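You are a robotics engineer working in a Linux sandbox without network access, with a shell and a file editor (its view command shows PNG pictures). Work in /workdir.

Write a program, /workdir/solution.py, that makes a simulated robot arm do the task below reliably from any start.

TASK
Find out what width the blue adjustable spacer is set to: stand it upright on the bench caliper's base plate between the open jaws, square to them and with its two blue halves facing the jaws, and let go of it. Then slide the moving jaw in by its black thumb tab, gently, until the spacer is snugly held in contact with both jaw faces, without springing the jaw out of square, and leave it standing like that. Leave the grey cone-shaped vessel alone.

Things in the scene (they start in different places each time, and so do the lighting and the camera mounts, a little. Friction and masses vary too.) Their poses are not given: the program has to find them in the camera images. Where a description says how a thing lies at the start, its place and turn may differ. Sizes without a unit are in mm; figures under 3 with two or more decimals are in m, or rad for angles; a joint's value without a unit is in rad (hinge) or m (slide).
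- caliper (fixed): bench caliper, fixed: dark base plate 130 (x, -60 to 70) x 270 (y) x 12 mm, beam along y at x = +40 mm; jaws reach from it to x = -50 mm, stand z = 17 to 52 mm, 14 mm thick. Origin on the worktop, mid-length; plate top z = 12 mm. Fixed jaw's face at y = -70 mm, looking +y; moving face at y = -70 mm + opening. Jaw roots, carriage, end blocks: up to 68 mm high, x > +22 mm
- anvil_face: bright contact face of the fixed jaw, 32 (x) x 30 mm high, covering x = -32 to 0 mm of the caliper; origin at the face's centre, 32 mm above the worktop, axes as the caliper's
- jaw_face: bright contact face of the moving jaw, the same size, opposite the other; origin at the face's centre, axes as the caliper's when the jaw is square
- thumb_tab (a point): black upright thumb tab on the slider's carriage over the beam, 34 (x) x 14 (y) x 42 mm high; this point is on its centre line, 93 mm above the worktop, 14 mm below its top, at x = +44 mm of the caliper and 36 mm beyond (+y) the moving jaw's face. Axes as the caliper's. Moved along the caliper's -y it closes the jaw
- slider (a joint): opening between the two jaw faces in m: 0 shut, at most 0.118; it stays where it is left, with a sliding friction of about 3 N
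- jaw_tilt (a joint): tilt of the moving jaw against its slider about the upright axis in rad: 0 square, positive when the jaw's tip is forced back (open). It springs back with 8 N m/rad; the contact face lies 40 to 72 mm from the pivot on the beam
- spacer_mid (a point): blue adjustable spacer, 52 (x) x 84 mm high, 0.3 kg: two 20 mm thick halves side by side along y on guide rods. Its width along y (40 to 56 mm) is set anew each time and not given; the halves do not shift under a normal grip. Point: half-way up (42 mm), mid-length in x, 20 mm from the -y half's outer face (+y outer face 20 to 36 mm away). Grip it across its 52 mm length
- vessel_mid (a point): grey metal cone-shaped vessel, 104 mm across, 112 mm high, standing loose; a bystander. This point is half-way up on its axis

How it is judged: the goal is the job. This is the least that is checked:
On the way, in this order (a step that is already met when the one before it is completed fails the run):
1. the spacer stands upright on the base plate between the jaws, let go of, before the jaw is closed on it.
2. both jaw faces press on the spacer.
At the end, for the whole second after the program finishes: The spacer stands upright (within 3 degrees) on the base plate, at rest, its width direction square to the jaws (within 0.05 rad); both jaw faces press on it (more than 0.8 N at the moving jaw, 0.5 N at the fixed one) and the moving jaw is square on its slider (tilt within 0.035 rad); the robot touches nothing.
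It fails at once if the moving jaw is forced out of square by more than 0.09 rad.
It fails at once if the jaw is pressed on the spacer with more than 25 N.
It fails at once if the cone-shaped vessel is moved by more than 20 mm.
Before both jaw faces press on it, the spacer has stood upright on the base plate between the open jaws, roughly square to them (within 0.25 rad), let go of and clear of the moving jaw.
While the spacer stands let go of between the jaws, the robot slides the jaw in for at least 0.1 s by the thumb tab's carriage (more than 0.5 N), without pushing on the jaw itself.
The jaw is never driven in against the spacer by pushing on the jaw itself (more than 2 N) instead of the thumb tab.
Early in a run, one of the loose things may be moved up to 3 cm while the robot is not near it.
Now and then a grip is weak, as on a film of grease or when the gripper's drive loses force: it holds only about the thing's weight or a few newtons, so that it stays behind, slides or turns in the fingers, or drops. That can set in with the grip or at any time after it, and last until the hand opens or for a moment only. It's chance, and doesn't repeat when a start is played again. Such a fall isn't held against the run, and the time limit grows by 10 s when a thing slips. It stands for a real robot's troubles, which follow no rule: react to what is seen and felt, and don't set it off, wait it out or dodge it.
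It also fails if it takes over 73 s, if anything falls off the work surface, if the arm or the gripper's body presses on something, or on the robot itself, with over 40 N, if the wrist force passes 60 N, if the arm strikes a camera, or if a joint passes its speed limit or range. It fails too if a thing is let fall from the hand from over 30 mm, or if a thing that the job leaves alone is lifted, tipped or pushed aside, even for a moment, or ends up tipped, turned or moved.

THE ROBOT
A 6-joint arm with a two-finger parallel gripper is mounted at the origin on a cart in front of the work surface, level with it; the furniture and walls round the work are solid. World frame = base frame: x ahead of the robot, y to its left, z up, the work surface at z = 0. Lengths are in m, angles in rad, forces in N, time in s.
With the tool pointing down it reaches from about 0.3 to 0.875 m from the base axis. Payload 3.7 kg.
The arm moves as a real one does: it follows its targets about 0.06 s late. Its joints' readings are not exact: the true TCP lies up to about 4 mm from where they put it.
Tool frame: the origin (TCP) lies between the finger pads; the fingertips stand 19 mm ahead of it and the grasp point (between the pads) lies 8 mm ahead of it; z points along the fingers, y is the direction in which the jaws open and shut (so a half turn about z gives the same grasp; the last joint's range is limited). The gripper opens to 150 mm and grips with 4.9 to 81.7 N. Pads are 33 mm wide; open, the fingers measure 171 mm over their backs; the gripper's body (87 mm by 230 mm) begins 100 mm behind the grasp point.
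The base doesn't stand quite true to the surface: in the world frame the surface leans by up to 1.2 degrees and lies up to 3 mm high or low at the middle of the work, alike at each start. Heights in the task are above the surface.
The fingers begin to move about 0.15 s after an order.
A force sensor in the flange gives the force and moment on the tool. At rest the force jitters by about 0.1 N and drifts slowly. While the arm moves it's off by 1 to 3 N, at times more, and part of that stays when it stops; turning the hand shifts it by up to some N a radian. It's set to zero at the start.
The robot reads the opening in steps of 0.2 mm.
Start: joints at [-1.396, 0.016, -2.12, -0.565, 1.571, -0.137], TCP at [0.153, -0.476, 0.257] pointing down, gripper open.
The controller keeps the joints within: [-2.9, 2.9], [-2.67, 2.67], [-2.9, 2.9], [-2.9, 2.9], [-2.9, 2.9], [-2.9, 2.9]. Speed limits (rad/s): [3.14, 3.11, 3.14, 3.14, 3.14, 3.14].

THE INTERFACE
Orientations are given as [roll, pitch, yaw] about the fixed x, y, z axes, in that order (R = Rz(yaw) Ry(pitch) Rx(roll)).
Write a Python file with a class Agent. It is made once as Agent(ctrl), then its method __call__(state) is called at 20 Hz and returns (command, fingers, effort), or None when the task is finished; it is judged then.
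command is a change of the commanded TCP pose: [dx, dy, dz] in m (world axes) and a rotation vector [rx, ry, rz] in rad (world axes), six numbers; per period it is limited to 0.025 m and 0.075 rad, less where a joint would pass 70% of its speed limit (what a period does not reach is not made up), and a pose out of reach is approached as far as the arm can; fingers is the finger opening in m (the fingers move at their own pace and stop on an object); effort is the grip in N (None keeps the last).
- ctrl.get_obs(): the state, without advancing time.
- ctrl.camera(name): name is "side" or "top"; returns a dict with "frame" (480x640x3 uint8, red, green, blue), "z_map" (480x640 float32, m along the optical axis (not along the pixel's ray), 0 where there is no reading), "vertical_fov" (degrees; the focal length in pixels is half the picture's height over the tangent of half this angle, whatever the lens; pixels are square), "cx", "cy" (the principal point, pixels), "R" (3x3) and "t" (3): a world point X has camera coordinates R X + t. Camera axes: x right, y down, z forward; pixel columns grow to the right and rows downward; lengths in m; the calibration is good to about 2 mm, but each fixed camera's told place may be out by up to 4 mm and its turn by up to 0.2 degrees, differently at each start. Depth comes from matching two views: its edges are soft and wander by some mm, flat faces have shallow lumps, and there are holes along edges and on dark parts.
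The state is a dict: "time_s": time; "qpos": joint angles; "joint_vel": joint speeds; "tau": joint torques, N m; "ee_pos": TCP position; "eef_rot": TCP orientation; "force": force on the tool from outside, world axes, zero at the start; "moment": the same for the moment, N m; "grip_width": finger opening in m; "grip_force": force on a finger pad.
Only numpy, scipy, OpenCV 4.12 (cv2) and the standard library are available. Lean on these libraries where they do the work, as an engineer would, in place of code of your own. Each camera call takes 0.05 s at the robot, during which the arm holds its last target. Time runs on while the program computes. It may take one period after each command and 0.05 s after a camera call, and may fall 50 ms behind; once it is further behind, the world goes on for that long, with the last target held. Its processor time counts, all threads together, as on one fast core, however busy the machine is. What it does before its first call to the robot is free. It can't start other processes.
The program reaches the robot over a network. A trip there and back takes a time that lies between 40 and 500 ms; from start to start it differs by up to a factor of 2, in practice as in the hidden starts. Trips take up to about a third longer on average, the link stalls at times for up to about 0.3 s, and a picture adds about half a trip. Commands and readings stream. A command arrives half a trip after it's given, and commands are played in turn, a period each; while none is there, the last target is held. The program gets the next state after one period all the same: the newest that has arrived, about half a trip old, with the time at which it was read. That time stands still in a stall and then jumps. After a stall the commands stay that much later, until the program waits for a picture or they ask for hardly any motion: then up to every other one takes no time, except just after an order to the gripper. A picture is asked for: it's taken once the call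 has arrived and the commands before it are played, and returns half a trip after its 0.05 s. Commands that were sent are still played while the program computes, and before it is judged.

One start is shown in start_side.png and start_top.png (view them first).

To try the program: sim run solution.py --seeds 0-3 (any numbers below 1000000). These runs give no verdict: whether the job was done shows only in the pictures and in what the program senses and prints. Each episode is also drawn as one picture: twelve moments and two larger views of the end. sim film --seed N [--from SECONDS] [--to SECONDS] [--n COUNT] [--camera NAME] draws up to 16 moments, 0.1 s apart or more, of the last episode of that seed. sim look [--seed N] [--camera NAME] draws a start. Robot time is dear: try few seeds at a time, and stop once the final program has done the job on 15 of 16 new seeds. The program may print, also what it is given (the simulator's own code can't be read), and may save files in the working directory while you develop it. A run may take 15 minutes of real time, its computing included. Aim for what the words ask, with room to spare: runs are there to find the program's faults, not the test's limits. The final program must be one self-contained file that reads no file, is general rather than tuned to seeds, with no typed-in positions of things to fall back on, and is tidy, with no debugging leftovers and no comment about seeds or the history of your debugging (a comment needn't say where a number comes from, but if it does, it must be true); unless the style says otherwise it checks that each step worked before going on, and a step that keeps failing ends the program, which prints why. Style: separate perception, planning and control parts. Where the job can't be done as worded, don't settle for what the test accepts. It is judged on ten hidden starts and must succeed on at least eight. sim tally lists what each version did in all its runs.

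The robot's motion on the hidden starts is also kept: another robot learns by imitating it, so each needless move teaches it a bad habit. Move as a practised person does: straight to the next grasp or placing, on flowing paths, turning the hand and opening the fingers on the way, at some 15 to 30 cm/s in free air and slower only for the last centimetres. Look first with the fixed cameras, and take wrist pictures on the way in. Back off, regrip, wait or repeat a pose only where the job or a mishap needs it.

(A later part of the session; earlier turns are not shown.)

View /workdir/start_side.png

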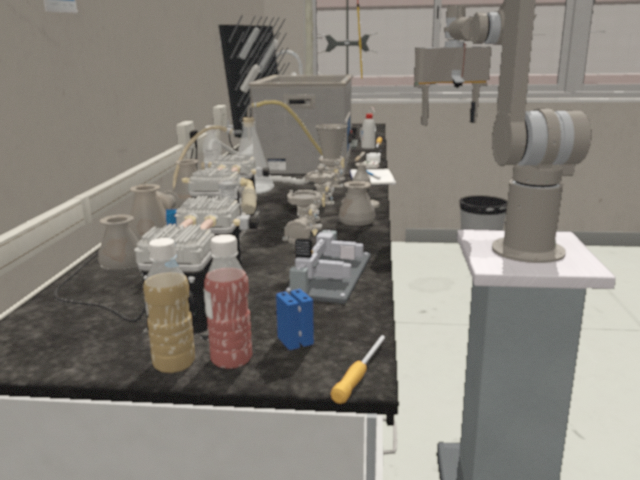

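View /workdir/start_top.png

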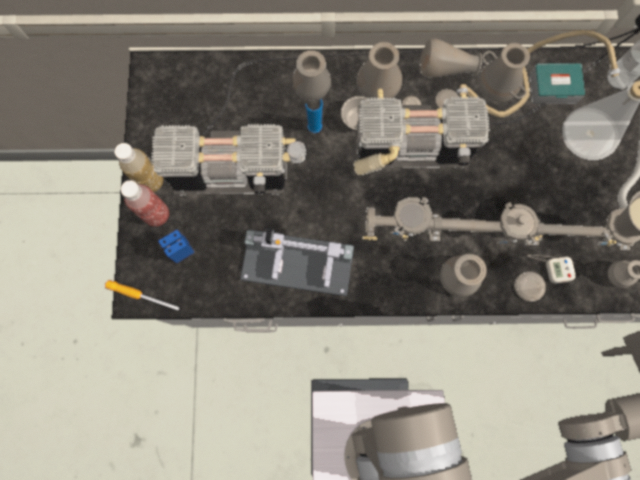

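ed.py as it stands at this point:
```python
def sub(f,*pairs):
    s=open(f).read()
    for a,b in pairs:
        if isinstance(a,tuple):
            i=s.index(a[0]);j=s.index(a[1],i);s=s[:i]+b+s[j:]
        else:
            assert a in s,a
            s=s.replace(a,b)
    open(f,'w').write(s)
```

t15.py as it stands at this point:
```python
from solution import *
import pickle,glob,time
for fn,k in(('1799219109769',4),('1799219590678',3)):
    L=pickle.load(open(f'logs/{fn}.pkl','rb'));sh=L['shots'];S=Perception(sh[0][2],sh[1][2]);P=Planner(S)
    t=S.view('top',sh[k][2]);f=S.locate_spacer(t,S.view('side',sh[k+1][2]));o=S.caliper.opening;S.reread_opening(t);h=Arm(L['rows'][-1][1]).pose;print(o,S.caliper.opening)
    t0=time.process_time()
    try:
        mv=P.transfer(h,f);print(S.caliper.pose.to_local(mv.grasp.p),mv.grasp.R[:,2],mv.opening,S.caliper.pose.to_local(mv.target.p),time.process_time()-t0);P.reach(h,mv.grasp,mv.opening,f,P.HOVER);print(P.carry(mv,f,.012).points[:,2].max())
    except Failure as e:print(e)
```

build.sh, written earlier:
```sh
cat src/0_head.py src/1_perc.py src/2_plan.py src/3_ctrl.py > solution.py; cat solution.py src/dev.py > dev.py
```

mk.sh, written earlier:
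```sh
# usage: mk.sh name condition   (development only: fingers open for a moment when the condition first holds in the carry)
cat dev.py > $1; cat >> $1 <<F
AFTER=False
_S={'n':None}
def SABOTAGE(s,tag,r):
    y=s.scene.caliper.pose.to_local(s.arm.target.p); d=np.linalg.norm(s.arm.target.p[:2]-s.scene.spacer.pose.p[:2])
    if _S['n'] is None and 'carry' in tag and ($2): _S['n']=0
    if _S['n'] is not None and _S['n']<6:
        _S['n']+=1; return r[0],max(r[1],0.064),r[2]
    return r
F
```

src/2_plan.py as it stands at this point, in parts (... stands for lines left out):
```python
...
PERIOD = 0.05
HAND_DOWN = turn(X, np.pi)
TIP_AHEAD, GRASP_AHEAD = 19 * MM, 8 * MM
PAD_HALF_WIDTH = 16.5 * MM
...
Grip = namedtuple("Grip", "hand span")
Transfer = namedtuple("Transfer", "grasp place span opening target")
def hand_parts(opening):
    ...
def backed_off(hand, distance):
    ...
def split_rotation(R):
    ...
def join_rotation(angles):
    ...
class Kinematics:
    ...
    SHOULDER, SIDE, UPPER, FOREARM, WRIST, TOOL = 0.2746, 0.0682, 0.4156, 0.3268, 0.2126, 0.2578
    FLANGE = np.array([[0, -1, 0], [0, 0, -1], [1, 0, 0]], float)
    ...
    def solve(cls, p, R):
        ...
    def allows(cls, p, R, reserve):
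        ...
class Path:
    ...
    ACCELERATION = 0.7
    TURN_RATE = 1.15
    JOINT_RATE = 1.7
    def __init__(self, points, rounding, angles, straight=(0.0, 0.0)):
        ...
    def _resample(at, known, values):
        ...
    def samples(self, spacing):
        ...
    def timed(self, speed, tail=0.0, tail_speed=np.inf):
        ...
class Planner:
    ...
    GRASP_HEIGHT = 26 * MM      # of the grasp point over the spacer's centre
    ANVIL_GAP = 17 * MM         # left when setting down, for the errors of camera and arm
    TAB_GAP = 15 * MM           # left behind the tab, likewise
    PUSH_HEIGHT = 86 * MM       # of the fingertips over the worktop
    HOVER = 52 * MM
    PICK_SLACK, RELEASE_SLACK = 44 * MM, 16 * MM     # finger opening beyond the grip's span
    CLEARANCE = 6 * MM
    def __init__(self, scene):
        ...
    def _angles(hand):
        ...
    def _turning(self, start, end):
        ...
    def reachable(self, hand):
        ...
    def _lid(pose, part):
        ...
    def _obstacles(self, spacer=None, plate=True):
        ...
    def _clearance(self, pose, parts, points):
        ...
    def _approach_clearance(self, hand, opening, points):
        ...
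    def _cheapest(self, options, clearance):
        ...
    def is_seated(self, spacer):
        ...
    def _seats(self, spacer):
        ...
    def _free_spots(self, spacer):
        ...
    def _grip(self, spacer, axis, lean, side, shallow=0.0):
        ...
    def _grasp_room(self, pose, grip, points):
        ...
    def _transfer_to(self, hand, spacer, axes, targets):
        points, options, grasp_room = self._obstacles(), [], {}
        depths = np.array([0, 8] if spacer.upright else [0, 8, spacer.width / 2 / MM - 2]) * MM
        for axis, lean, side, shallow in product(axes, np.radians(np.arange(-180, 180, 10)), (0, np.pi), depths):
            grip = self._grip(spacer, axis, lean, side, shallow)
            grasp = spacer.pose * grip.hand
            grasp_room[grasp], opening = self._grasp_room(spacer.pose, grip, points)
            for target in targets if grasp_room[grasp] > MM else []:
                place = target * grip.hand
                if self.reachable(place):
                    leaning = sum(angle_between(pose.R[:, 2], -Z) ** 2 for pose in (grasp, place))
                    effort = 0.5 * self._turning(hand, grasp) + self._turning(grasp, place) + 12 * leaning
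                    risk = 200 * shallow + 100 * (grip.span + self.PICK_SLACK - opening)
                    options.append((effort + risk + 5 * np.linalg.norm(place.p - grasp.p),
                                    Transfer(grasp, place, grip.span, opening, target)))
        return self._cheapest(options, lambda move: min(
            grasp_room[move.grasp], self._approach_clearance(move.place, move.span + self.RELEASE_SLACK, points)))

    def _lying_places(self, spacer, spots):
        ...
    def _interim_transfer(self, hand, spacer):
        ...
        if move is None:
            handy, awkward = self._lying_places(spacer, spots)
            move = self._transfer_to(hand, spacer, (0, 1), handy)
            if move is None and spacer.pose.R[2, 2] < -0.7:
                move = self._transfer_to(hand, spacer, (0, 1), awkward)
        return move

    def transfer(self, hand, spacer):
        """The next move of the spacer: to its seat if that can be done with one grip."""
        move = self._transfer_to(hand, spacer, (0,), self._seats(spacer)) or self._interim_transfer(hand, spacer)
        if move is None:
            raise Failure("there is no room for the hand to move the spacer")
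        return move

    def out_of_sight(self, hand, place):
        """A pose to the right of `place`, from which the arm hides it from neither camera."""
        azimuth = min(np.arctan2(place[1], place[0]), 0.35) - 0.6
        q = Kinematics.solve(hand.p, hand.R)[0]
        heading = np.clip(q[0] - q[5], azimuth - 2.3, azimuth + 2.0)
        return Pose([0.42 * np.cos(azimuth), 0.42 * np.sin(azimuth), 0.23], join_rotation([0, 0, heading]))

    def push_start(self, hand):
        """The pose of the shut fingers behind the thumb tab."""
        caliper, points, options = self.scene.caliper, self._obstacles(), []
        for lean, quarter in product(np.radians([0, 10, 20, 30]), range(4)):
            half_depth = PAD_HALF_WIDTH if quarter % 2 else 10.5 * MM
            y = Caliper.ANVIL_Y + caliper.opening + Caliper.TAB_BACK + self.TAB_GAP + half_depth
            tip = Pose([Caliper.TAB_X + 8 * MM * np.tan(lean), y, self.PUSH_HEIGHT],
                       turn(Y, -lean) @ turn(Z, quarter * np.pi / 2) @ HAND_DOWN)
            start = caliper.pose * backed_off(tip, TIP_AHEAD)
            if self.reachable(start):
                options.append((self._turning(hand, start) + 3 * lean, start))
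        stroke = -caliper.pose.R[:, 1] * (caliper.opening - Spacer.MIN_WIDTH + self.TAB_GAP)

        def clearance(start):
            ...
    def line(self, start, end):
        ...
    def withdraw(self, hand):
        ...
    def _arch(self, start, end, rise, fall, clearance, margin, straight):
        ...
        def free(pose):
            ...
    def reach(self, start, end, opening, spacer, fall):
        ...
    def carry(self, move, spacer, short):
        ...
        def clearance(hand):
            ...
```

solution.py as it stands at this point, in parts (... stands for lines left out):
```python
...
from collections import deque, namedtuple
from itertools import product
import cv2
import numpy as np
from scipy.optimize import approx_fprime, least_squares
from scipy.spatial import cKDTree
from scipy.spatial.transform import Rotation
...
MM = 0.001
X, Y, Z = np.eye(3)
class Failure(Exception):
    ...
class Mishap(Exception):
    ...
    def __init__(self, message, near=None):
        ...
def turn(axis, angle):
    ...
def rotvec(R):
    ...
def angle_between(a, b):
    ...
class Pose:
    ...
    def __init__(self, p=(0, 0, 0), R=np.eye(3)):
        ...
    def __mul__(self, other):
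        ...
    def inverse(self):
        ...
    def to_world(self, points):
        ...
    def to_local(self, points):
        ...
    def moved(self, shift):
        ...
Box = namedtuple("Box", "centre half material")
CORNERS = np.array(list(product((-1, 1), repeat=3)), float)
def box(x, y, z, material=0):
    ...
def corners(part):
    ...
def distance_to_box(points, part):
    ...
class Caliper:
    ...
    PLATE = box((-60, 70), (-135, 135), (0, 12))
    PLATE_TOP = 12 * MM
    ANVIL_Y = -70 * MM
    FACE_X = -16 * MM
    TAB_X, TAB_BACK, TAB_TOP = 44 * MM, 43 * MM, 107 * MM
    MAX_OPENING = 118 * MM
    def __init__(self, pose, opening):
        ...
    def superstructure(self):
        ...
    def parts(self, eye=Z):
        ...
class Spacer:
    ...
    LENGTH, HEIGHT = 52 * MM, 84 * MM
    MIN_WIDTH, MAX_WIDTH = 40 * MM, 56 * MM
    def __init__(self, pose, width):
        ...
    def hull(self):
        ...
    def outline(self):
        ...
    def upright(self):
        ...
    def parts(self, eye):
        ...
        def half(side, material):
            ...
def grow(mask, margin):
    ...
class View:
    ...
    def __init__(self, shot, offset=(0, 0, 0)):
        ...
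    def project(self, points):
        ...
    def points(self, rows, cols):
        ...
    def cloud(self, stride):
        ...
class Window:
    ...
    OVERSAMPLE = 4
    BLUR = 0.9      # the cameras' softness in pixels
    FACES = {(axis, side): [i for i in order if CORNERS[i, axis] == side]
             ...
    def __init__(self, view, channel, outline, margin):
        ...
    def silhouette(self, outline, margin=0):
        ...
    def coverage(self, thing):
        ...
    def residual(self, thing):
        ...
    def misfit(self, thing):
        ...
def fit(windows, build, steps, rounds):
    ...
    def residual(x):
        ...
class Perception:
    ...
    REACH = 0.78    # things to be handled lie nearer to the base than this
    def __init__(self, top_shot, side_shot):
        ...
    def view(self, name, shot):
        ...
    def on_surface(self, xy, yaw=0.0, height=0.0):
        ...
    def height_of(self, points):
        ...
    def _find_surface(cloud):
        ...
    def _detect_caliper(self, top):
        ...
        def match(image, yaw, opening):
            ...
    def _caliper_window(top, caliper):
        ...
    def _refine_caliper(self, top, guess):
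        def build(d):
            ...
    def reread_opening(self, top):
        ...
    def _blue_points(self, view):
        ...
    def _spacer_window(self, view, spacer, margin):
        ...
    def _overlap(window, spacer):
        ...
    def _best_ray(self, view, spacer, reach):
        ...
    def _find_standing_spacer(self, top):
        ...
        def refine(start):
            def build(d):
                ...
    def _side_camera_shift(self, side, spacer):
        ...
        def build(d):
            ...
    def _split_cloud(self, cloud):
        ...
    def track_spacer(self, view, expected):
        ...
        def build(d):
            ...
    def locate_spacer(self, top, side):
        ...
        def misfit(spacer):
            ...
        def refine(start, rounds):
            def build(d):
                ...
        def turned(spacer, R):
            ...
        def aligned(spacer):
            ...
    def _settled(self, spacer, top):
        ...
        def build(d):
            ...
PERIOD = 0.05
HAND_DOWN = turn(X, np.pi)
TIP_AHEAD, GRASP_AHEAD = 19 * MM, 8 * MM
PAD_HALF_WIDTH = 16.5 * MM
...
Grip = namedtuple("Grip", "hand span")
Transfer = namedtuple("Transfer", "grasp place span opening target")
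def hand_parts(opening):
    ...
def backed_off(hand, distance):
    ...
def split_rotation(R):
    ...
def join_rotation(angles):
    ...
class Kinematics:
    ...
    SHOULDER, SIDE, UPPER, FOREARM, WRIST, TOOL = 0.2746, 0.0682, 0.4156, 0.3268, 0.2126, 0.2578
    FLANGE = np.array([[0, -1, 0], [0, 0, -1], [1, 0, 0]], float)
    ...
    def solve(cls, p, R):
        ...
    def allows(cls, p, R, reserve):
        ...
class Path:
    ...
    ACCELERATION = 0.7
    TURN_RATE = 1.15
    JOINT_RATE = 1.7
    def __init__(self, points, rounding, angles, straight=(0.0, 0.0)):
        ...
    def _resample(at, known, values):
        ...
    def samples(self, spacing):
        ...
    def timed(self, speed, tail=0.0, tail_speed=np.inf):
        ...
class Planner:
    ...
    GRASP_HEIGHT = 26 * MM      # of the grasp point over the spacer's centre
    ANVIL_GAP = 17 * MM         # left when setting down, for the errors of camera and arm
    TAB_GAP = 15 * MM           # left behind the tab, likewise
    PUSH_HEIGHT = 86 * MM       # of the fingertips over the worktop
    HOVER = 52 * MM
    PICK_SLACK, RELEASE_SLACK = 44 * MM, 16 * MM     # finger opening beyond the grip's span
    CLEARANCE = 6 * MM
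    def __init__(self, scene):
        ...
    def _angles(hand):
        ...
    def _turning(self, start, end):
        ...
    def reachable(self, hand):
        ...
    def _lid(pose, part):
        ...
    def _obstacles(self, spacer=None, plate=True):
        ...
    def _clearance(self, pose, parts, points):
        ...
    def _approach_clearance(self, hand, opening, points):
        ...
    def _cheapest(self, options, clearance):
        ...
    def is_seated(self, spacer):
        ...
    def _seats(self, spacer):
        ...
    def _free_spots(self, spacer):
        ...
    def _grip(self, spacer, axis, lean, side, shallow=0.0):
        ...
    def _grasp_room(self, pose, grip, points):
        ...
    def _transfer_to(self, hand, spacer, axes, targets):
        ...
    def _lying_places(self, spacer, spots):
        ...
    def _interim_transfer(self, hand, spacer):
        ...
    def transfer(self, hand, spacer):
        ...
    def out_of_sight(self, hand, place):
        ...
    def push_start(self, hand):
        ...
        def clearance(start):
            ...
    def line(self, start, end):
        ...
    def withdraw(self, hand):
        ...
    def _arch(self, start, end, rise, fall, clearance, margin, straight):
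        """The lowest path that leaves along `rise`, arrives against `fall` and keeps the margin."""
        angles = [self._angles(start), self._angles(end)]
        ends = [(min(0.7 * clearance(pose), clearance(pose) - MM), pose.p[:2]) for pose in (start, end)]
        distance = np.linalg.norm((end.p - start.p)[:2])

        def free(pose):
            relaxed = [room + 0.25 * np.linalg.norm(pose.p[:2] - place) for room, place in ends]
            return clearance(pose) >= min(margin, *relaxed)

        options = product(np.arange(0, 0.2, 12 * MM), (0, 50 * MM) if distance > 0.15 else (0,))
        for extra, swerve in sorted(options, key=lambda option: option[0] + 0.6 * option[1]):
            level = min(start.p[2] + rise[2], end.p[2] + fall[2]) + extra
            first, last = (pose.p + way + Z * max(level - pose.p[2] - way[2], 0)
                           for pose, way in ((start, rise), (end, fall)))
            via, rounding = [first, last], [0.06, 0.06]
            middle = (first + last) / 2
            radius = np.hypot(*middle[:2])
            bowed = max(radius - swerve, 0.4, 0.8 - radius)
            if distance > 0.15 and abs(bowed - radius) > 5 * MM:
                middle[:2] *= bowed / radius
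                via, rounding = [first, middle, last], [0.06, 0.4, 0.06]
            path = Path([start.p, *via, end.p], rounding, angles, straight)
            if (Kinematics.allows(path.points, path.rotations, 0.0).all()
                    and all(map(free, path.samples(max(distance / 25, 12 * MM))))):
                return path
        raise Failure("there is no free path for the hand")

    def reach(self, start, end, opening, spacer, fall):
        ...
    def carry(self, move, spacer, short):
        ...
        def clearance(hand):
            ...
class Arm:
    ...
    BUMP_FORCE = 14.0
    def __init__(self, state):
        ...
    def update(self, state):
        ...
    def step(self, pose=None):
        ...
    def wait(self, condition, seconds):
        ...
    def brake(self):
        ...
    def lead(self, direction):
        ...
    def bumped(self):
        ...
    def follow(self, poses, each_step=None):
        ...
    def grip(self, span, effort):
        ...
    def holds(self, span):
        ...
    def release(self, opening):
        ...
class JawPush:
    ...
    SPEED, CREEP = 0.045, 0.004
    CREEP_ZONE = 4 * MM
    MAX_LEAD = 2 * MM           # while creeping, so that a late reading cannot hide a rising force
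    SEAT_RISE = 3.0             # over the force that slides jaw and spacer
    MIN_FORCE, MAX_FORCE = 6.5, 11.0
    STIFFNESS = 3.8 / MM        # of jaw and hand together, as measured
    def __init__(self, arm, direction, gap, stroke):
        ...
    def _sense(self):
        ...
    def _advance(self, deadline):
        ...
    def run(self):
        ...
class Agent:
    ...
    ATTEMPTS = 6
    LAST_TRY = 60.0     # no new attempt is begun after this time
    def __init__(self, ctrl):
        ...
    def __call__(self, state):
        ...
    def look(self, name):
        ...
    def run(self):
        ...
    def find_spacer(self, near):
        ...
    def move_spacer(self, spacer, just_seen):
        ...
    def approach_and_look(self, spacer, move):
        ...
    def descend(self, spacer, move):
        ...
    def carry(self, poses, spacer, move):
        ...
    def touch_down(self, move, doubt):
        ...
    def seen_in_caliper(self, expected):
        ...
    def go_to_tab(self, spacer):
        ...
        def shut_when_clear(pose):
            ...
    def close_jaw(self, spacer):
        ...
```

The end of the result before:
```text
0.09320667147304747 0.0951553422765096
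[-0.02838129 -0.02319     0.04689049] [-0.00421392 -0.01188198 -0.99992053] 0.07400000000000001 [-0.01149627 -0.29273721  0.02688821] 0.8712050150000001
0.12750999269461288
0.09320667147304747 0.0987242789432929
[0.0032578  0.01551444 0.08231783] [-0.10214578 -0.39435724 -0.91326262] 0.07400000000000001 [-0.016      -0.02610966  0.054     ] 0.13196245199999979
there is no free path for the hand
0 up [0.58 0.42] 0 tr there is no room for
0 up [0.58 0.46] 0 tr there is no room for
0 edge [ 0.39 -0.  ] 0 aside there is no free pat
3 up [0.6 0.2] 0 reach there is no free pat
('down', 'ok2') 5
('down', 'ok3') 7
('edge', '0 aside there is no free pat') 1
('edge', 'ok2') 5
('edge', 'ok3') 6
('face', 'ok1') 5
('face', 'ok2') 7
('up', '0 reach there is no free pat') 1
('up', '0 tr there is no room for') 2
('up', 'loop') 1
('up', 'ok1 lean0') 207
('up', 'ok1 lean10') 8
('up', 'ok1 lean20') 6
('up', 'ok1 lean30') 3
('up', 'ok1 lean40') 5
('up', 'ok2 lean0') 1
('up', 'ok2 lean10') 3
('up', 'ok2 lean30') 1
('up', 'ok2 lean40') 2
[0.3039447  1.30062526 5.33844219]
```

```bash
cd /workdir; python3 - <<'E'
from ed import sub
sub('src/2_plan.py',("[0, 8] if spacer.upright else [0, 8, spacer.width / 2 / MM - 2]","[0, 8, 14 if spacer.upright else spacer.width / 2 / MM - 2]"),("risk = 200 * shallow +","risk = (shallow / (6 * MM)) ** 2 +"))
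E
sh build.sh; cat >> t15.py <<'E'
print(mv.place.R[:,2],P._angles(mv.grasp),P._angles(mv.place))
_a=Kinematics.allows
def al(p,R,r):
    x=_a(p,R,r)
    if np.ndim(x):
        q,o,h=Kinematics.solve(p,R);i=np.argmin(x);print(x.mean().round(2),i,len(x),q[i].round(2),o[i].round(3),h[i].round(3))
    return x
Kinematics.allows=al
try:P.carry(mv,f,.012)
except Failure:pass
E
python3 t15.py
```

```text
0.09320667147304747 0.0951553422765096
[-0.02838129 -0.02319     0.04689049] [-0.00421392 -0.01188198 -0.99992053] 0.07400000000000001 [-0.01149627 -0.29273721  0.02688821] 0.925555181
0.12750999269461288
0.09320667147304747 0.0987242789432929
[0.0032578  0.01551444 0.08231783] [-0.10214578 -0.39435724 -0.91326262] 0.07400000000000001 [-0.016      -0.02610966  0.054     ] 0.14912641999999998
there is no free path for the hand
[ 0.15556043  0.84554302 -0.51074255] [-0.40616996  0.10520549  1.08681396] [ 1.01766861 -0.18722757  1.3865513 ]
1.0 0 84 [ 0.44  0.5  -2.02 -0.67  1.25 -0.6 ] 0.389 0.374
1.0 0 90 [ 0.44  0.5  -2.02 -0.67  1.25 -0.6 ] 0.389 0.374
1.0 0 101 [ 0.44  0.5  -2.02 -0.67  1.25 -0.6 ] 0.389 0.374
1.0 0 113 [ 0.44  0.5  -2.02 -0.67  1.25 -0.6 ] 0.389 0.374
1.0 0 125 [ 0.44  0.5  -2.02 -0.67  1.25 -0.6 ] 0.389 0.374
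1.0 0 137 [ 0.44  0.5  -2.02 -0.67  1.25 -0.6 ] 0.389 0.374
1.0 0 149 [ 0.44  0.5  -2.02 -0.67  1.25 -0.6 ] 0.389 0.374
1.0 0 161 [ 0.44  0.5  -2.02 -0.67  1.25 -0.6 ] 0.389 0.374
1.0 0 173 [ 0.44  0.5  -2.02 -0.67  1.25 -0.6 ] 0.389 0.374
1.0 0 185 [ 0.44  0.5  -2.02 -0.67  1.25 -0.6 ] 0.389 0.374
1.0 0 197 [ 0.44  0.5  -2.02 -0.67  1.25 -0.6 ] 0.389 0.374
1.0 0 209 [ 0.44  0.5  -2.02 -0.67  1.25 -0.6 ] 0.389 0.374
1.0 0 221 [ 0.44  0.5  -2.02 -0.67  1.25 -0.6 ] 0.389 0.374
1.0 0 233 [ 0.44  0.5  -2.02 -0.67  1.25 -0.6 ] 0.389 0.374
1.0 0 245 [ 0.44  0.5  -2.02 -0.67  1.25 -0.6 ] 0.389 0.374
1.0 0 257 [ 0.44  0.5  -2.02 -0.67  1.25 -0.6 ] 0.389 0.374
1.0 0 269 [ 0.44  0.5  -2.02 -0.67  1.25 -0.6 ] 0.389 0.374
```

```bash
cd /workdir; python3 - <<'E'
from ed import sub
sub('src/2_plan.py',("            path = Path([start.p, *via, end.p], rounding, angles, straight)","            path = Path([start.p, *via, end.p], rounding, angles, np.add(straight, 0.7 * extra * tipping))"),
("        distance = np.linalg.norm((end.p - start.p)[:2])\n","        distance = np.linalg.norm((end.p - start.p)[:2])\n        tipping = np.linalg.norm((angles[1] - angles[0])[:2]) > 0.8     # is done high up\n"))
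E
sh build.sh; python3 t15.py 2>&1 | head -8;  sh mk.sh dC.py "y[1]>-0.125"; sim run dC.py --seeds 13-13; sim run dev.py --seeds 14-14; sed -n '/^# Planning/,$p' solution.py
```

```text
0.09320667147304747 0.0951553422765096
[-0.02838129 -0.02319     0.04689049] [-0.00421392 -0.01188198 -0.99992053] 0.07400000000000001 [-0.01149627 -0.29273721  0.02688821] 0.9446864909999997
0.12750999269461288
0.09320667147304747 0.0987242789432929
[0.0032578  0.01551444 0.08231783] [-0.10214578 -0.39435724 -0.91326262] 0.07400000000000001 [-0.016      -0.02610966  0.054     ] 0.13273290899999957
there is no free path for the hand
[ 0.15556043  0.84554302 -0.51074255] [-0.40616996  0.10520549  1.08681396] [ 1.01766861 -0.18722757  1.3865513 ]
1.0 0 84 [ 0.44  0.5  -2.02 -0.67  1.25 -0.6 ] 0.389 0.374
seed 13: ran (13.24 s, 2.08 s of it while the program computed)
  peaks (forces smoothed over 0.04 s; joint_speed as a share of its limit): {'wrist_N': 6.99, 'joint_speed': 0.31}
  printed:
      track [ -5.8 -28.3   0.4] 0.0 0.99
    2.8 s: the spacer has been moved.
    5.0 s: the spacer slipped out of the fingers.
      track [-1.6  5.  -0.1] 0.0 1.0
    8.7 s: the spacer slipped out of the fingers.
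      located [ -1.2 -21.1  38.9] [[-0.98, 0.0, -0.2], [-0.2, 0.0, 0.98], [0.0, 1.0, -0.0]]
    Stopped: there is no room for the hand to move the spacer.
    /workdir/logs/1799219915637.pkl
seed 13 drawn, picture: /workdir/pics/film_25_13.png
1 run
seed 14: ran (29.18 s, 4.03 s of it while the program computed)
  peaks (forces smoothed over 0.04 s; joint_speed as a share of its limit): {'wrist_N': 9.61, 'joint_speed': 0.51}
  printed:
      track [22.8 -6.7 -0. ] 0.0 0.98
    5.9 s: the spacer has been moved.
      track [ 0.5  5.9 -0.1] 0.0 1.0
    13.1 s: the spacer has been moved.
      track [ 1.1  9.  -0.1] 0.0 0.99
      push touch 22.3 stroke 55.3/55.4 sliding 3.6 peak 7.9 pad 3.9
      track [ 1.6  7.8 -0.1] 0.0 0.99
    Done: the caliper reads 49.3 mm (the top camera made the spacer 49.2 mm wide).
      after: open 49.3 [-13.6 -44.7  54. ] gap 0.7 [ 0.    -0.    -0.009]
    /workdir/logs/1799219950676.pkl
seed 14 drawn, picture: /workdir/pics/film_26_14.png
1 run
# Planning
# ======================================================================================

PERIOD = 0.05
HAND_DOWN = turn(X, np.pi)
TIP_AHEAD, GRASP_AHEAD = 19 * MM, 8 * MM
PAD_HALF_WIDTH = 16.5 * MM

# A grip (the hand in the spacer's frame, and the width between the pads), and a move made with it.
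Grip = namedtuple("Grip", "hand span")
Transfer = namedtuple("Transfer", "grasp place span opening target")


def hand_parts(opening):
    """The hand in the tool frame: two fingers, the body with a margin, and the boss on its side."""
    inner = opening / 2 / MM
    return [box((-16.5, 16.5), (side * inner, side * (inner + 10.5)), (-92, 19)) for side in (-1, 1)] + [
        box((-51, 51), (-123, 123), (-350, -85)), box((-90, 0), (-25, 25), (-350, -85))]


def backed_off(hand, distance):
    return hand.moved(-distance * hand.R[:, 2])


def split_rotation(R):
    """A hand's orientation as (lean x, lean y, heading): a turn about the upright, then a lean."""
    upright = R @ HAND_DOWN
    heading = np.arctan2(upright[1, 0] - upright[0, 1], upright[0, 0] + upright[1, 1])
    return np.array([*rotvec(upright @ turn(Z, -heading))[:2], heading])


def join_rotation(angles):
    """The orientations for rows of (lean x, lean y, heading)."""
    lean, heading = (Rotation.from_rotvec(np.asarray(angles) * part) for part in ([1, 1, 0], [0, 0, 1]))
    return (lean * heading).as_matrix() @ HAND_DOWN


class Kinematics:
    """Closed-form joint angles of the arm, elbow up. The lengths were fitted to its own readings."""

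    SHOULDER, SIDE, UPPER, FOREARM, WRIST, TOOL = 0.2746, 0.0682, 0.4156, 0.3268, 0.2126, 0.2578
    FLANGE = np.array([[0, -1, 0], [0, 0, -1], [1, 0, 0]], float)

    @classmethod
    def solve(cls, p, R):
        """Joint angles for arrays of TCP poses, and how far out and how high the fourth joint lies."""
        wrist = p - cls.TOOL * R[..., 2]
        out = np.sqrt(np.maximum(wrist[..., 0] ** 2 + wrist[..., 1] ** 2 - cls.SIDE ** 2, 1e-6))
        q1 = np.arctan2(wrist[..., 1], wrist[..., 0]) - np.arctan2(cls.SIDE, out)
        in_plane = Rotation.from_rotvec(-q1[..., None] * Z).as_matrix() @ R @ cls.FLANGE.T
        pitch, q5, roll = Rotation.from_matrix(in_plane).as_euler("YZY").T
        out, height = out - cls.WRIST * np.sin(pitch), wrist[..., 2] - cls.WRIST * np.cos(pitch)
        up = height - cls.SHOULDER
        cosine = (out ** 2 + up ** 2 - cls.UPPER ** 2 - cls.FOREARM ** 2) / (2 * cls.UPPER * cls.FOREARM)
        bend = np.arccos(np.clip(cosine, -1, 1))
        q2 = np.arctan2(out, up) - np.arctan2(cls.FOREARM * np.sin(bend), cls.UPPER + cls.FOREARM * np.cos(bend))
        return np.stack([q1, q2, -bend, pitch - q2 - bend, q5, -roll], axis=-1), out, height

    @classmethod
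    def allows(cls, p, R, reserve):
        """Whether the joints stay `reserve` within their ranges and the wrist clear of the base."""
        q, out, height = cls.solve(p, R)
        return ((np.abs(q[..., [3, 5]]).max(axis=-1) < 2.8 - 4 * reserve) & (np.abs(q[..., 4] - np.pi / 2) < 1.1)
                & (q[..., 2] > -2.87 + reserve) & (q[..., 2] < -0.5) & (height > 0.17 + 0.4 * reserve)
                & (out > 0.105 + 0.4 * reserve + 0.7 * np.maximum(0.33 - height, 0)))


class Path:
    """A line through points with rounded corners, along which the hand turns smoothly."""

    ACCELERATION = 0.7
    TURN_RATE = 1.15
    JOINT_RATE = 1.7

    def __init__(self, points, rounding, angles, straight=(0.0, 0.0)):
        """`angles` are the orientations at both ends; they are kept over the `straight` lengths."""
        points = np.array(points)
        legs = np.linalg.norm(np.diff(points, axis=0), axis=1) + 1e-9
        room = legs / 2
        room[[0, -1]] = legs[[0, -1]]
        t = np.linspace(0, 1, 120)[:, None]
        line = [points[:1]]
        for i, size in enumerate(rounding, 1):
            before = points[i] + (points[i - 1] - points[i]) * min(size, room[i - 1]) / legs[i - 1]
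            after = points[i] + (points[i + 1] - points[i]) * min(size, room[i]) / legs[i]
            line.append((1 - t) ** 2 * before + 2 * t * (1 - t) * points[i] + t ** 2 * after)
        line = np.vstack(line + [points[-1:]])
        along = np.r_[0, np.cumsum(np.linalg.norm(np.diff(line, axis=0), axis=1) + 1e-9)]
        self.length = along[-1]
        self.along = np.linspace(0, self.length, int(self.length / (2 * MM)) + 12)
        self.points = self._resample(self.along, along, line)
        first, last = np.minimum(straight, 0.4 * self.length)
        share = np.clip((self.along - first) / (self.length - first - last), 0, 1)
        self.angles = angles[0] + np.outer(share ** 2 * (3 - 2 * share), angles[1] - angles[0])
        self.rotations = join_rotation(self.angles)

    @staticmethod
    def _resample(at, known, values):
        return np.column_stack([np.interp(at, known, column) for column in values.T])

    def samples(self, spacing):
        picks = np.linspace(0, len(self.along) - 1, int(self.length / spacing) + 2).astype(int)
        return (Pose(self.points[i], self.rotations[i]) for i in picks)

    def timed(self, speed, tail=0.0, tail_speed=np.inf):
        """One pose per period, from rest to rest, slower over the last `tail` metres."""
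        step = self.along[1]
        bend = np.linalg.norm(np.gradient(np.gradient(self.points, step, axis=0), step, axis=0), axis=1)
        twist = np.linalg.norm(np.gradient(self.angles, step, axis=0), axis=1)
        joints = np.abs(np.gradient(Kinematics.solve(self.points, self.rotations)[0], step, axis=0)).max(axis=1)
        limit = np.min([np.sqrt(self.ACCELERATION / (bend + 1e-6)), self.TURN_RATE / (twist + 1e-6),
                        self.JOINT_RATE / (joints + 1e-6)], axis=0).clip(max=speed)
        limit = np.where(self.along >= self.length - tail, np.minimum(limit, tail_speed), limit)
        limit[[0, -1]] = 0
        gain = 2 * self.ACCELERATION * self.along
        squared = np.minimum.accumulate(limit ** 2 - gain) + gain
        squared = np.minimum.accumulate((squared + gain)[::-1])[::-1] - gain
        pace = np.sqrt(np.maximum(squared, 0))
        times = np.r_[0, np.cumsum(2 * step / (pace[1:] + pace[:-1]))]
        ticks = np.linspace(0, times[-1], int(np.ceil(times[-1] / PERIOD)) + 1)[1:]
        rotations = join_rotation(self._resample(ticks, times, self.angles))
        return [Pose(point, R) for point, R in zip(self._resample(ticks, times, self.points), rotations)]


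class Planner:
    """Chooses hand poses and paths for the scene that perception reports."""

    GRASP_HEIGHT = 26 * MM      # of the grasp point over the spacer's centre
    ANVIL_GAP = 17 * MM         # left when setting down, for the errors of camera and arm
    TAB_GAP = 15 * MM           # left behind the tab, likewise
    PUSH_HEIGHT = 86 * MM       # of the fingertips over the worktop
    HOVER = 52 * MM
    PICK_SLACK, RELEASE_SLACK = 44 * MM, 16 * MM     # finger opening beyond the grip's span
    CLEARANCE = 6 * MM

    def __init__(self, scene):
        self.scene = scene

    @staticmethod
    def _angles(hand):
        """The split orientation, with the heading unwrapped as the last joint sees it."""
        angles, q = split_rotation(hand.R), Kinematics.solve(hand.p, hand.R)[0]
        angles[2] += 2 * np.pi * np.round((q[0] - q[5] - angles[2]) / (2 * np.pi))
        return angles

    def _turning(self, start, end):
        return np.linalg.norm(self._angles(end) - self._angles(start))

    def reachable(self, hand):
        """Whether the arm can take this pose, from above, and back away from it."""
        return (hand.R[2, 2] < -0.48 and Kinematics.allows(hand.p, hand.R, 0.05)
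                and Kinematics.allows(backed_off(hand, self.HOVER).p, hand.R, 0.02))

    @staticmethod
    def _lid(pose, part):
        """Points over a box's top face."""
        spans = [np.linspace(-half, half, int(2 * half / (7 * MM)) + 2) for half in part.half[:2]]
        return pose.to_world(part.centre + np.array(list(product(*spans, part.half[2:]))))

    def _obstacles(self, spacer=None, plate=True):
        caliper = self.scene.caliper
        parts = caliper.parts() if plate else caliper.superstructure()
        points = [self.scene.clutter] + [self._lid(caliper.pose, part) for part in parts]
        if spacer is not None:
            lattice = np.array(list(product(np.linspace(-1, 1, 6), repeat=3)))
            points.append(spacer.pose.to_world(lattice * spacer.hull.half))
        return np.vstack(points)

    def _clearance(self, pose, parts, points):
        """How far some boxes at a pose stay from the points and from the bench."""
        hulls = pose.to_world(np.vstack([corners(part) for part in parts]))
        near = np.all((points > hulls.min(axis=0) - 0.03) & (points < hulls.max(axis=0) + 0.03), axis=1)
        local = pose.to_local(points[near])
        return min(self.scene.height_of(hulls).min(),
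                   *(distance_to_box(local, part).min(initial=0.03) for part in parts))

    def _approach_clearance(self, hand, opening, points):
        parts = hand_parts(opening)
        return min(self._clearance(backed_off(hand, back), parts, points) for back in (0, self.HOVER))

    def _cheapest(self, options, clearance):
        """Of (cost, choice) pairs the cheapest with full clearance, else the roomiest that fits."""
        best, most = None, MM
        for _, choice in sorted(options, key=lambda option: option[0])[:400]:
            room = clearance(choice)
            if room >= self.CLEARANCE:
                return choice
            if room > most:
                best, most = choice, room
        return best

    def is_seated(self, spacer):
        """Whether the spacer stands between the jaws well enough to close them."""
        caliper = self.scene.caliper
        local = caliper.pose.inverse() * spacer.pose
        gap = local.p[1] - spacer.width / 2 - Caliper.ANVIL_Y
        return (spacer.upright and abs(local.p[0] - Caliper.FACE_X) < 12 * MM
                and abs(local.p[2] - Caliper.PLATE_TOP - Spacer.HEIGHT / 2) < 4 * MM
                and -6 * MM < gap < caliper.opening - spacer.width - 3 * MM
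                and abs(local.R[0, 1]) < 0.12)

    def _seats(self, spacer):
        """The two poses in which the spacer may be set down between the jaws."""
        caliper = self.scene.caliper
        gap = min(self.ANVIL_GAP, (caliper.opening - spacer.width) / 2)
        if gap < 6 * MM:
            raise Failure("the jaws are not open far enough for the spacer")
        centre = [Caliper.FACE_X, Caliper.ANVIL_Y + gap + spacer.width / 2, Caliper.PLATE_TOP + Spacer.HEIGHT / 2]
        return [caliper.pose * Pose(centre, turn(Z, yaw)) for yaw in (0, np.pi)]

    def _free_spots(self, spacer):
        """A few places on the bench near the spacer, away from things and from the bench's edge."""
        scene = self.scene
        spots = scene.bench[::25, :2]
        radius = np.hypot(*spots.T)
        spots = spots[(radius > 0.38) & (radius < 0.65)]
        spots = spots[cKDTree(self._obstacles()[:, :2]).query(spots)[0] > 60 * MM]
        around = spots[:, None] + 60 * MM * np.array([[1, 0], [-1, 0], [0, 1], [0, -1]])
        spots = spots[cKDTree(scene.bench[:, :2]).query(around)[0].max(axis=1) < 10 * MM]
        chosen = []
        for spot in spots[np.argsort(np.linalg.norm(spots - spacer.pose.p[:2], axis=1))]:
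            if all(np.linalg.norm(spot - other) > 70 * MM for other in chosen):
                chosen.append(spot)
        return chosen[:6]

    def _grip(self, spacer, axis, lean, side, shallow=0.0):
        """A grip across the spacer's x (0) or y (1) axis, leaning away from its top by `lean`."""
        closing, span, heading = (X, Spacer.LENGTH, np.pi / 2) if axis == 0 else (Y, spacer.width, 0.0)
        point = self.GRASP_HEIGHT * Z if abs(lean) < 1.3 else np.zeros(3)
        R = turn(closing, lean) @ turn(Z, heading + side) @ HAND_DOWN
        return Grip(backed_off(Pose(point, R), GRASP_AHEAD + shallow), span)

    def _grasp_room(self, pose, grip, points):
        """The clearance at a grasp, and the finger opening it takes: narrower in a tight place."""
        grasp, room, opening = pose * grip.hand, 0.0, grip.span
        for slack in (self.PICK_SLACK, self.PICK_SLACK / 2) if self.reachable(grasp) else ():
            if room < self.CLEARANCE:
                opening = grip.span + slack
                room = self._approach_clearance(grasp, opening, points)
        return room, opening

    def _transfer_to(self, hand, spacer, axes, targets):
        points, options, grasp_room = self._obstacles(), [], {}
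        depths = np.array([0, 8, 14 if spacer.upright else spacer.width / 2 / MM - 2]) * MM
        for axis, lean, side, shallow in product(axes, np.radians(np.arange(-180, 180, 10)), (0, np.pi), depths):
            grip = self._grip(spacer, axis, lean, side, shallow)
            grasp = spacer.pose * grip.hand
            grasp_room[grasp], opening = self._grasp_room(spacer.pose, grip, points)
< truncated lines 285-432 >
... self.time = state["time_s"]
        self.pose = Pose(state["ee_pos"], Rotation.from_euler("xyz", state["eef_rot"]).as_matrix())
        self.force = np.asarray(state["force"])
        self.forces.append(self.force)
        self.opening, self.pad_force = state["grip_width"], state["grip_force"]

    def step(self, pose=None):
        pose = pose or self.target
        command = np.r_[pose.p - self.target.p, rotvec(pose.R @ self.target.R.T)]
        self.target, self.velocity = pose, command[:3] / PERIOD
        yield command, self.fingers, self.effort

    def wait(self, condition, seconds):
        for _ in range(round(seconds / PERIOD)):
            if condition():
                return True
            yield from self.step()
        return condition()

    def brake(self):
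        while np.linalg.norm(self.velocity) > 0.03:
            yield from self.step(self.target.moved(0.55 * self.velocity * PERIOD))

    def lead(self, direction):
        """How far the commands are ahead of the last reading."""
        return (self.target.p - self.pose.p) @ direction

    def bumped(self):
        """A jump in the wrist force; its slow drift while the arm moves does not count."""
        return np.linalg.norm(self.force - self.forces[0]) > self.BUMP_FORCE

    def follow(self, poses, each_step=None):
        """Stream a path with the empty hand; on a bump, back out the way it came."""
        self.forces = deque([self.force], maxlen=8)
        for i, pose in enumerate(poses):
            if self.bumped():
                for earlier in poses[max(i - 10, 0):i][::-1]:
                    yield from self.step(earlier)
                raise Mishap("the hand bumped into something")
            if each_step:
                each_step(pose)
            yield from self.step(pose)

    def grip(self, span, effort):
        """Close on a thing `span` wide; True if the pads then press firmly."""
        self.fingers, self.effort = span - 20 * MM, effort
        yield from self.step()
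        yield from self.wait(lambda: self.pad_force > 0.75 * effort or self.opening < span + 2 * MM, 1.5)
        return (yield from self.wait(lambda: self.pad_force > 0.75 * effort, 0.4))

    def holds(self, span):
        return self.opening > span - 4 * MM and self.pad_force > 0.2

    def release(self, opening):
        self.fingers = opening
        if not (yield from self.wait(lambda: self.pad_force < 0.2 and self.opening > opening - 11 * MM, 2.0)):
            raise Failure("the fingers do not open")


class JawPush:
    """Slides the jaw in by its tab: briskly while it runs free, then creeping until it seats."""

    SPEED, CREEP = 0.045, 0.004
    CREEP_ZONE = 4 * MM
    MAX_LEAD = 2 * MM           # while creeping, so that a late reading cannot hide a rising force
    SEAT_RISE = 3.0             # over the force that slides jaw and spacer
    MIN_FORCE, MAX_FORCE = 6.5, 11.0
    STIFFNESS = 3.8 / MM        # of jaw and hand together, as measured

    def __init__(self, arm, direction, gap, stroke):
        """The tab is expected `gap` ahead along `direction`, and the seat `stroke` beyond that."""
        self.arm, self.direction, self.gap, self.stroke = arm, direction, gap, stroke
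        self.origin = arm.target.p
        self.readings = []      # (travel, wrist force against the push, pad force)

    def _sense(self):
        arm = self.arm
        self.readings.append(((arm.pose.p - self.origin) @ self.direction, -arm.force @ self.direction, arm.pad_force))
        self.travel, force, pads = np.array(self.readings).T
        self.force = force - np.median(force[:6])
        loaded = self.force > 2.0
        touching = np.flatnonzero((pads > 0.5) | (loaded & np.r_[loaded[1:], False]))
        self.touch = self.travel[max(touching[0] - 1, 0):touching[0] + 1].mean() if touching.size else None
        behind = np.abs(self.travel[-1] - self.travel - 3.5 * MM) < 2 * MM
        self.sliding = np.median(self.force[behind]) if behind.any() else 0.0

    def _advance(self, deadline):
        """Move in until the force rises as it does at the seat."""
        arm, speed = self.arm, 0.0
        while True:
            self._sense()
            force = self.force[-2:].mean()
            seat = min(self.touch or self.gap - 6 * MM, self.gap + 8 * MM) + self.stroke
            firm = force > max(self.sliding + self.SEAT_RISE, self.MIN_FORCE)
            if force > self.MAX_FORCE or (firm and self.travel[-1] > seat - 2 * self.CREEP_ZONE):
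                return
            if self.travel[-1] > seat + 14 * MM or arm.time > deadline:
                raise Failure("the jaw met no resistance where the spacer should be")
            to_creep = max(seat - self.CREEP_ZONE - (arm.target.p - self.origin) @ self.direction, 0)
            speed = min(speed + 0.015, self.SPEED, self.CREEP + 3.5 * to_creep)
            if arm.lead(self.direction) > self.MAX_LEAD + to_creep + 0.25 * speed * (to_creep > 0):
                speed = 0.0
            yield from arm.step(arm.target.moved(self.direction * speed * PERIOD))

    def run(self):
        """Push until the jaw stays pressed on the spacer; returns how far the slider travelled."""
        deadline = self.arm.time + 15
        for _ in range(3):
            yield from self._advance(deadline)
            for _ in range(4):
                yield from self.arm.step()
                self._sense()
            rise = self.force[-2:].mean() - self.sliding
            if self.touch is not None and rise > self.SEAT_RISE:
                return self.travel[-1] - rise / self.STIFFNESS - self.touch
        raise Failure("the jaw does not stay pressed on the spacer")


class Agent:
    """Sequences the job and recovers from mishaps."""

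    ATTEMPTS = 6
    LAST_TRY = 60.0     # no new attempt is begun after this time

    def __init__(self, ctrl):
        self.ctrl = ctrl
        self.arm = self.scene = self.planner = None
        self.job = None

    def __call__(self, state):
        if self.job is None:
            self.arm = Arm(state)
            self.job = self.run()
        self.arm.update(state)
        try:
            return next(self.job, None)
        except Failure as failure:
            print(f"Stopped: {failure}.")
            return None

    def look(self, name):
        view = self.scene.view(name, self.ctrl.camera(name))
        self.arm.update(self.ctrl.get_obs())
        return view

    def run(self):
        self.scene = Perception(self.ctrl.camera("top"), self.ctrl.camera("side"))
        self.planner = Planner(self.scene)
        spacer, mishap = self.scene.spacer, None
        for attempt in range(self.ATTEMPTS):
            try:
                just_seen = mishap is not None
                if mishap:
                    spacer = yield from self.find_spacer(mishap.near)
                for _ in range(2):      # a cramped spacer is first set aside for a better grip
                    if not self.planner.is_seated(spacer):
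                        spacer = yield from self.move_spacer(spacer, just_seen)
                        just_seen = False
                if not self.planner.is_seated(spacer):
                    raise Mishap("the spacer has not reached the caliper yet")
                yield from self.go_to_tab(spacer)
                yield from self.close_jaw(spacer)
                return
            except Mishap as trouble:
                mishap = trouble
                print(f"{self.arm.time:.1f} s: {mishap}.")
                if self.arm.time > self.LAST_TRY:
                    break
        raise Failure(f"giving up after {attempt + 1} attempts, as {mishap}")

    def find_spacer(self, near):
        """Look for the spacer from where the hand is; if that won't do, clear the view first."""
        arm, scene, planner = self.arm, self.scene, self.planner
        if near is not None and near.upright:
            found = scene.track_spacer(self.look("side"), near)
            if found and np.linalg.norm(found.pose.p - near.pose.p) < 10 * MM:
                return Spacer(Pose(found.pose.p, near.pose.R), near.width)
        places = [arm.target.p] + ([near.pose.p] if near else [])
        aside = planner.out_of_sight(arm.target, min(places, key=lambda place: place[1]))
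        yield from arm.follow(planner.reach(arm.target, aside, arm.fingers, None, 0.0).timed(0.3))
        top = self.look("top")
        spacer = scene.locate_spacer(top, self.look("side"))
        scene.reread_opening(top)
        return spacer

    def move_spacer(self, spacer, just_seen):
        """Pick the spacer up and set it down; returns it as it should stand then."""
        arm, planner = self.arm, self.planner
        move = planner.transfer(arm.target, spacer)
        arm.fingers = move.opening
        if not just_seen:
            spacer, move = yield from self.approach_and_look(spacer, move)
        yield from self.descend(spacer, move)

        # A toppled spacer is held off its centre of mass, and its place in the hand is less sure.
        effort, doubt = (15.0, 4 * MM) if spacer.upright else (40.0, 12 * MM)
        closing = arm.grip(move.span, effort)
        yield next(closing)
        path = planner.carry(move, spacer, doubt).timed(0.25, 25 * MM, 0.09)
        firm = yield from closing
        square = -3 * MM < arm.opening - move.span < 7 * MM
        if not (firm and square):
            yield from arm.release(move.opening)
            raise Mishap("the grip is weak", spacer) if square else Mishap("the spacer is not square between the pads")

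        yield from self.carry(path, spacer, move)
        yield from self.touch_down(move, doubt)
        yield from arm.release(move.span + planner.RELEASE_SLACK)
        if not spacer.upright:
            raise Mishap("the toppled spacer has been set down and needs a new look")
        return Spacer(move.target, spacer.width)

    def approach_and_look(self, spacer, move):
        """Come to just above the spacer and see whether it has been moved meanwhile."""
        arm, scene, planner = self.arm, self.scene, self.planner
        hover = backed_off(move.grasp, planner.HOVER)
        yield from arm.follow(planner.reach(arm.target, hover, arm.fingers, spacer, 30 * MM).timed(0.3))
        found = scene.track_spacer(self.look("side"), spacer)
        if found is None:
            raise Mishap("the spacer is not where it was seen")
        if np.linalg.norm(found.pose.p - spacer.pose.p) < 4 * MM:
            return spacer, move
        print(f"{arm.time:.1f} s: the spacer has been moved.")
        move = planner.transfer(arm.target, found)
        arm.fingers = move.opening
        return found, move

    def descend(self, spacer, move):
        """Bring the open fingers round the spacer, straight in if they are lined up already."""
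        arm, planner = self.arm, self.planner
        offset = move.grasp.inverse() * arm.target
        if np.hypot(*offset.p[:2]) < 4 * MM and np.linalg.norm(rotvec(offset.R)) < 0.1:
            path = planner.line(arm.target, move.grasp)
        else:
            path = planner.reach(arm.target, move.grasp, arm.fingers, spacer, planner.HOVER)
        yield from arm.follow(path.timed(0.25, 40 * MM, 0.13))

    def carry(self, poses, spacer, move):
        """Stream the path, until its end or until a spacer that has slid down touches early."""
        arm = self.arm
        for pose in poses:
            if not arm.holds(move.span):
                stayed = np.linalg.norm((arm.pose.p - move.grasp.p)[:2]) < 40 * MM
                arm.fingers = move.opening
                yield from arm.brake()
                raise Mishap("the spacer slipped out of the fingers", spacer if stayed else None)
            arriving = np.linalg.norm((arm.pose.p - move.place.p)[:2]) < 6 * MM
            if arriving and arm.force[2] - arm.forces[0][2] > 7.0:
                return
            yield from arm.step(pose)

    def touch_down(self, move, doubt):
        """Lower the spacer slowly until the support takes its weight."""
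        arm = self.arm
        hanging = np.median([force[2] for force in arm.forces][:5])
        while arm.force[2] - hanging < 4.0:
            if not arm.holds(move.span) or arm.pose.p[2] < move.place.p[2] - doubt - 4 * MM:
                break
            yield from arm.step(arm.target.moved(-Z * 0.011 * PERIOD * (arm.lead(-Z) < 3 * MM)))
        yield from arm.step(arm.target.moved(Z * np.clip(arm.lead(-Z) - MM, 0, 12 * MM)))

    def seen_in_caliper(self, expected):
        """Whether the side camera shows it standing there; that camera judges distance poorly."""
        seen = self.scene.track_spacer(self.look("side"), expected)
        if seen is None:
            return False
        x, y, _ = self.scene.caliper.pose.to_local([seen.pose.p, expected.pose.p]).T
        return abs(x[0] - Caliper.FACE_X) < 14 * MM and abs(y[0] - y[1]) < 24 * MM

    def go_to_tab(self, spacer):
        """Lift clear, shut the fingers on the way, come down behind the tab and check the spacer."""
        arm, planner = self.arm, self.planner
        above_spacer = spacer.outline[:, 2].max() + TIP_AHEAD + 5 * MM

        def shut_when_clear(pose):
            if pose.p[2] > above_spacer:
                arm.fingers = 0.0

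        path = planner.reach(arm.target, planner.push_start(arm.target), arm.fingers, spacer, 40 * MM)
        yield from arm.follow(path.timed(0.25, 15 * MM, 0.1), shut_when_clear)
        if not self.seen_in_caliper(spacer):
            raise Mishap("the spacer is not standing between the jaws")
        if not (yield from arm.wait(lambda: arm.opening < 3 * MM, 1.5)):
            raise Failure("the fingers do not shut")

    def close_jaw(self, spacer):
        """Seat the jaw on the spacer, let go of the tab, check the result and report the width."""
        arm, caliper = self.arm, self.scene.caliper
        push = JawPush(arm, -caliper.pose.R[:, 1], self.planner.TAB_GAP, caliper.opening - spacer.width)
        try:
            reading = caliper.opening - (yield from push.run())
        except Failure:
            yield from arm.follow(self.planner.withdraw(arm.target).timed(0.15))
            raise
        yield from arm.follow(self.planner.withdraw(arm.target).timed(0.15))
        if abs(reading - spacer.width) > 8 * MM:
            raise Failure(f"the jaw stopped at {reading / MM:.0f} mm, but the spacer "
                          f"looks {spacer.width / MM:.0f} mm wide")
        self.scene.caliper = Caliper(caliper.pose, spacer.width)
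        centre = [Caliper.FACE_X, Caliper.ANVIL_Y + spacer.width / 2, Caliper.PLATE_TOP + Spacer.HEIGHT / 2]
        held = Spacer(caliper.pose * Pose(centre), spacer.width)
        if not self.seen_in_caliper(held):
            raise Failure("the jaw is closed, but the spacer is not seen standing in it")
        print(f"Done: the caliper reads {reading / MM:.1f} mm "
              f"(the top camera made the spacer {spacer.width / MM:.1f} mm wide).")
```

```bash
cd /workdir; python3 - <<'E'
from ed import sub
sub('src/2_plan.py',
(("    def transfer(","    def out_of_sight"),'''    def transfer(self, hand, spacer):
        """The next move of the spacer: to its seat if that can be done with one grip."""
        move = self._transfer_to(hand, spacer, (0,), self._seats(spacer)) or self._interim_transfer(hand, spacer)
        if move is None:
            raise Failure("there is no room for the hand to move the spacer")
        return move

    def drag(self, hand, spacer):
        """For a spacer fallen close to the beam: the fingertips' pose on it, and the pull that frees it."""
        caliper = self.scene.caliper
        centre = caliper.pose.to_local(spacer.pose.p)
        excess = caliper.pose.to_local(spacer.outline)[:, 0].max() - 8 * MM
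        if spacer.upright or excess < 6 * MM or centre[0] > 20 * MM or abs(centre[1]) > 0.11:
            return None
        crest = np.min(spacer.hull.half / (np.abs(spacer.pose.R[2]) + 1e-9))
        poses = [Pose(spacer.pose.p + (crest + TIP_AHEAD) * Z, caliper.pose.R @ turn(Z, heading) @ HAND_DOWN)
                 for heading in np.arange(4) * np.pi / 2]
        points = self._obstacles()
        press = self._cheapest([(self._turning(hand, pose), pose) for pose in poses if self.reachable(pose)],
                               lambda pose: self._approach_clearance(pose, 0, points))
        return press and (press, -(excess + 6 * MM) * caliper.pose.R[:, 0])

'''))
sub('src/3_ctrl.py',
(("    def touch_down(self, move","    def seen_in_caliper"),''),
('''    def grip(self, span''','''    def touch_down(self, lowest, give_up=lambda: False):
        """Sink slowly until the wrist feels support or the TCP is down to `lowest`, then ease off."""
        free = np.median([force[2] for force in self.forces][:5])
        while self.force[2] - free < 4.0 and self.pose.p[2] > lowest and not give_up():
            yield from self.step(self.target.moved(-Z * 0.011 * PERIOD * (self.lead(-Z) < 3 * MM)))
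        yield from self.step(self.target.moved(Z * np.clip(self.lead(-Z) - MM, 0, 12 * MM)))

    def grip(self, span'''),
("yield from self.touch_down(move, doubt)","yield from arm.touch_down(move.place.p[2] - doubt - 4 * MM, lambda: not arm.holds(move.span))"),
('''        move = planner.transfer(arm.target, spacer)
        arm.fingers = move.opening
        if not''','''        drag = planner.drag(arm.target, spacer)
        if drag:
            yield from self.drag_clear(spacer, *drag)
            raise Mishap("the fallen spacer has been slid clear of the beam and needs a new look")
        move = planner.transfer(arm.target, spacer)
        arm.fingers = move.opening
        if not'''),
('''    def approach_and_look''','''    def drag_clear(self, spacer, press, pull):
        """Slide a fallen spacer along the plate under the shut fingertips."""
        arm, planner = self.arm, self.planner
        arm.fingers = 0.0
        yield from arm.follow(planner.reach(arm.target, press.moved(12 * MM * Z), 0, spacer, 40 * MM).timed(0.25))
        yield from arm.touch_down(press.p[2] - 12 * MM)
        yield from arm.wait(lambda: False, 0.4)
        yield from arm.follow(planner.line(arm.target, arm.target.moved(pull)).timed(0.03))

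    def approach_and_look'''))
E
sh build.sh; cat > t16.py <<'E'
from solution import *
import pickle
L=pickle.load(open(f'logs/1799219590678.pkl','rb'));sh=L['shots'];S=Perception(sh[0][2],sh[1][2]);P=Planner(S)
t=S.view('top',sh[3][2]);f=S.locate_spacer(t,S.view('side',sh[4][2]));S.reread_opening(t);h=Arm(L['rows'][-1][1]).pose
print(P.drag(h,f)[1]);mv=P.transfer(h,f);pts=P._obstacles(plate=False);held=mv.place.inverse()*mv.target;e=mv.place.moved(.012*Z)
p=Path([mv.grasp.p,mv.grasp.p+.14*Z,[*e.p[:2],mv.grasp.p[2]+.14],e.p],[.06,.06],[P._angles(mv.grasp),P._angles(e)],(.09,.11))
for x in p.samples(.015):print(S.caliper.pose.to_local(x.p).round(3),round(P._clearance(x,hand_parts(.052),pts),3),round(P._clearance(x*held,[f.hull],pts),3))
E
python3 t16.py
```

```text
[-3.22311955e-02  5.96899430e-03  6.48913913e-05]
[0.003 0.016 0.082] 0.002 0.002
[0.003 0.015 0.095] 0.014 0.001
[0.003 0.015 0.11 ] 0.025 0.0
[0.003 0.015 0.125] 0.03 0.011
[0.003 0.015 0.14 ] 0.03 0.014
[0.003 0.015 0.155] 0.03 0.026
[0.003 0.014 0.168] 0.03 0.03
[0.003 0.013 0.183] 0.03 0.03
[0.002 0.01  0.197] 0.03 0.03
[-0.     0.003  0.211] 0.03 0.03
[-0.003 -0.008  0.22 ] 0.03 0.03
[-0.007 -0.021  0.222] 0.03 0.03
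[-0.01  -0.035  0.219] 0.03 0.03
[-0.013 -0.046  0.209] 0.03 0.03
[-0.015 -0.052  0.196] 0.03 0.03
[-0.016 -0.055  0.181] 0.03 0.03
[-0.016 -0.055  0.168] 0.03 0.028
[-0.016 -0.055  0.153] 0.03 0.023
[-0.016 -0.055  0.138] 0.03 0.018
[-0.016 -0.055  0.123] 0.03 0.017
[-0.016 -0.055  0.108] 0.028 0.017
```

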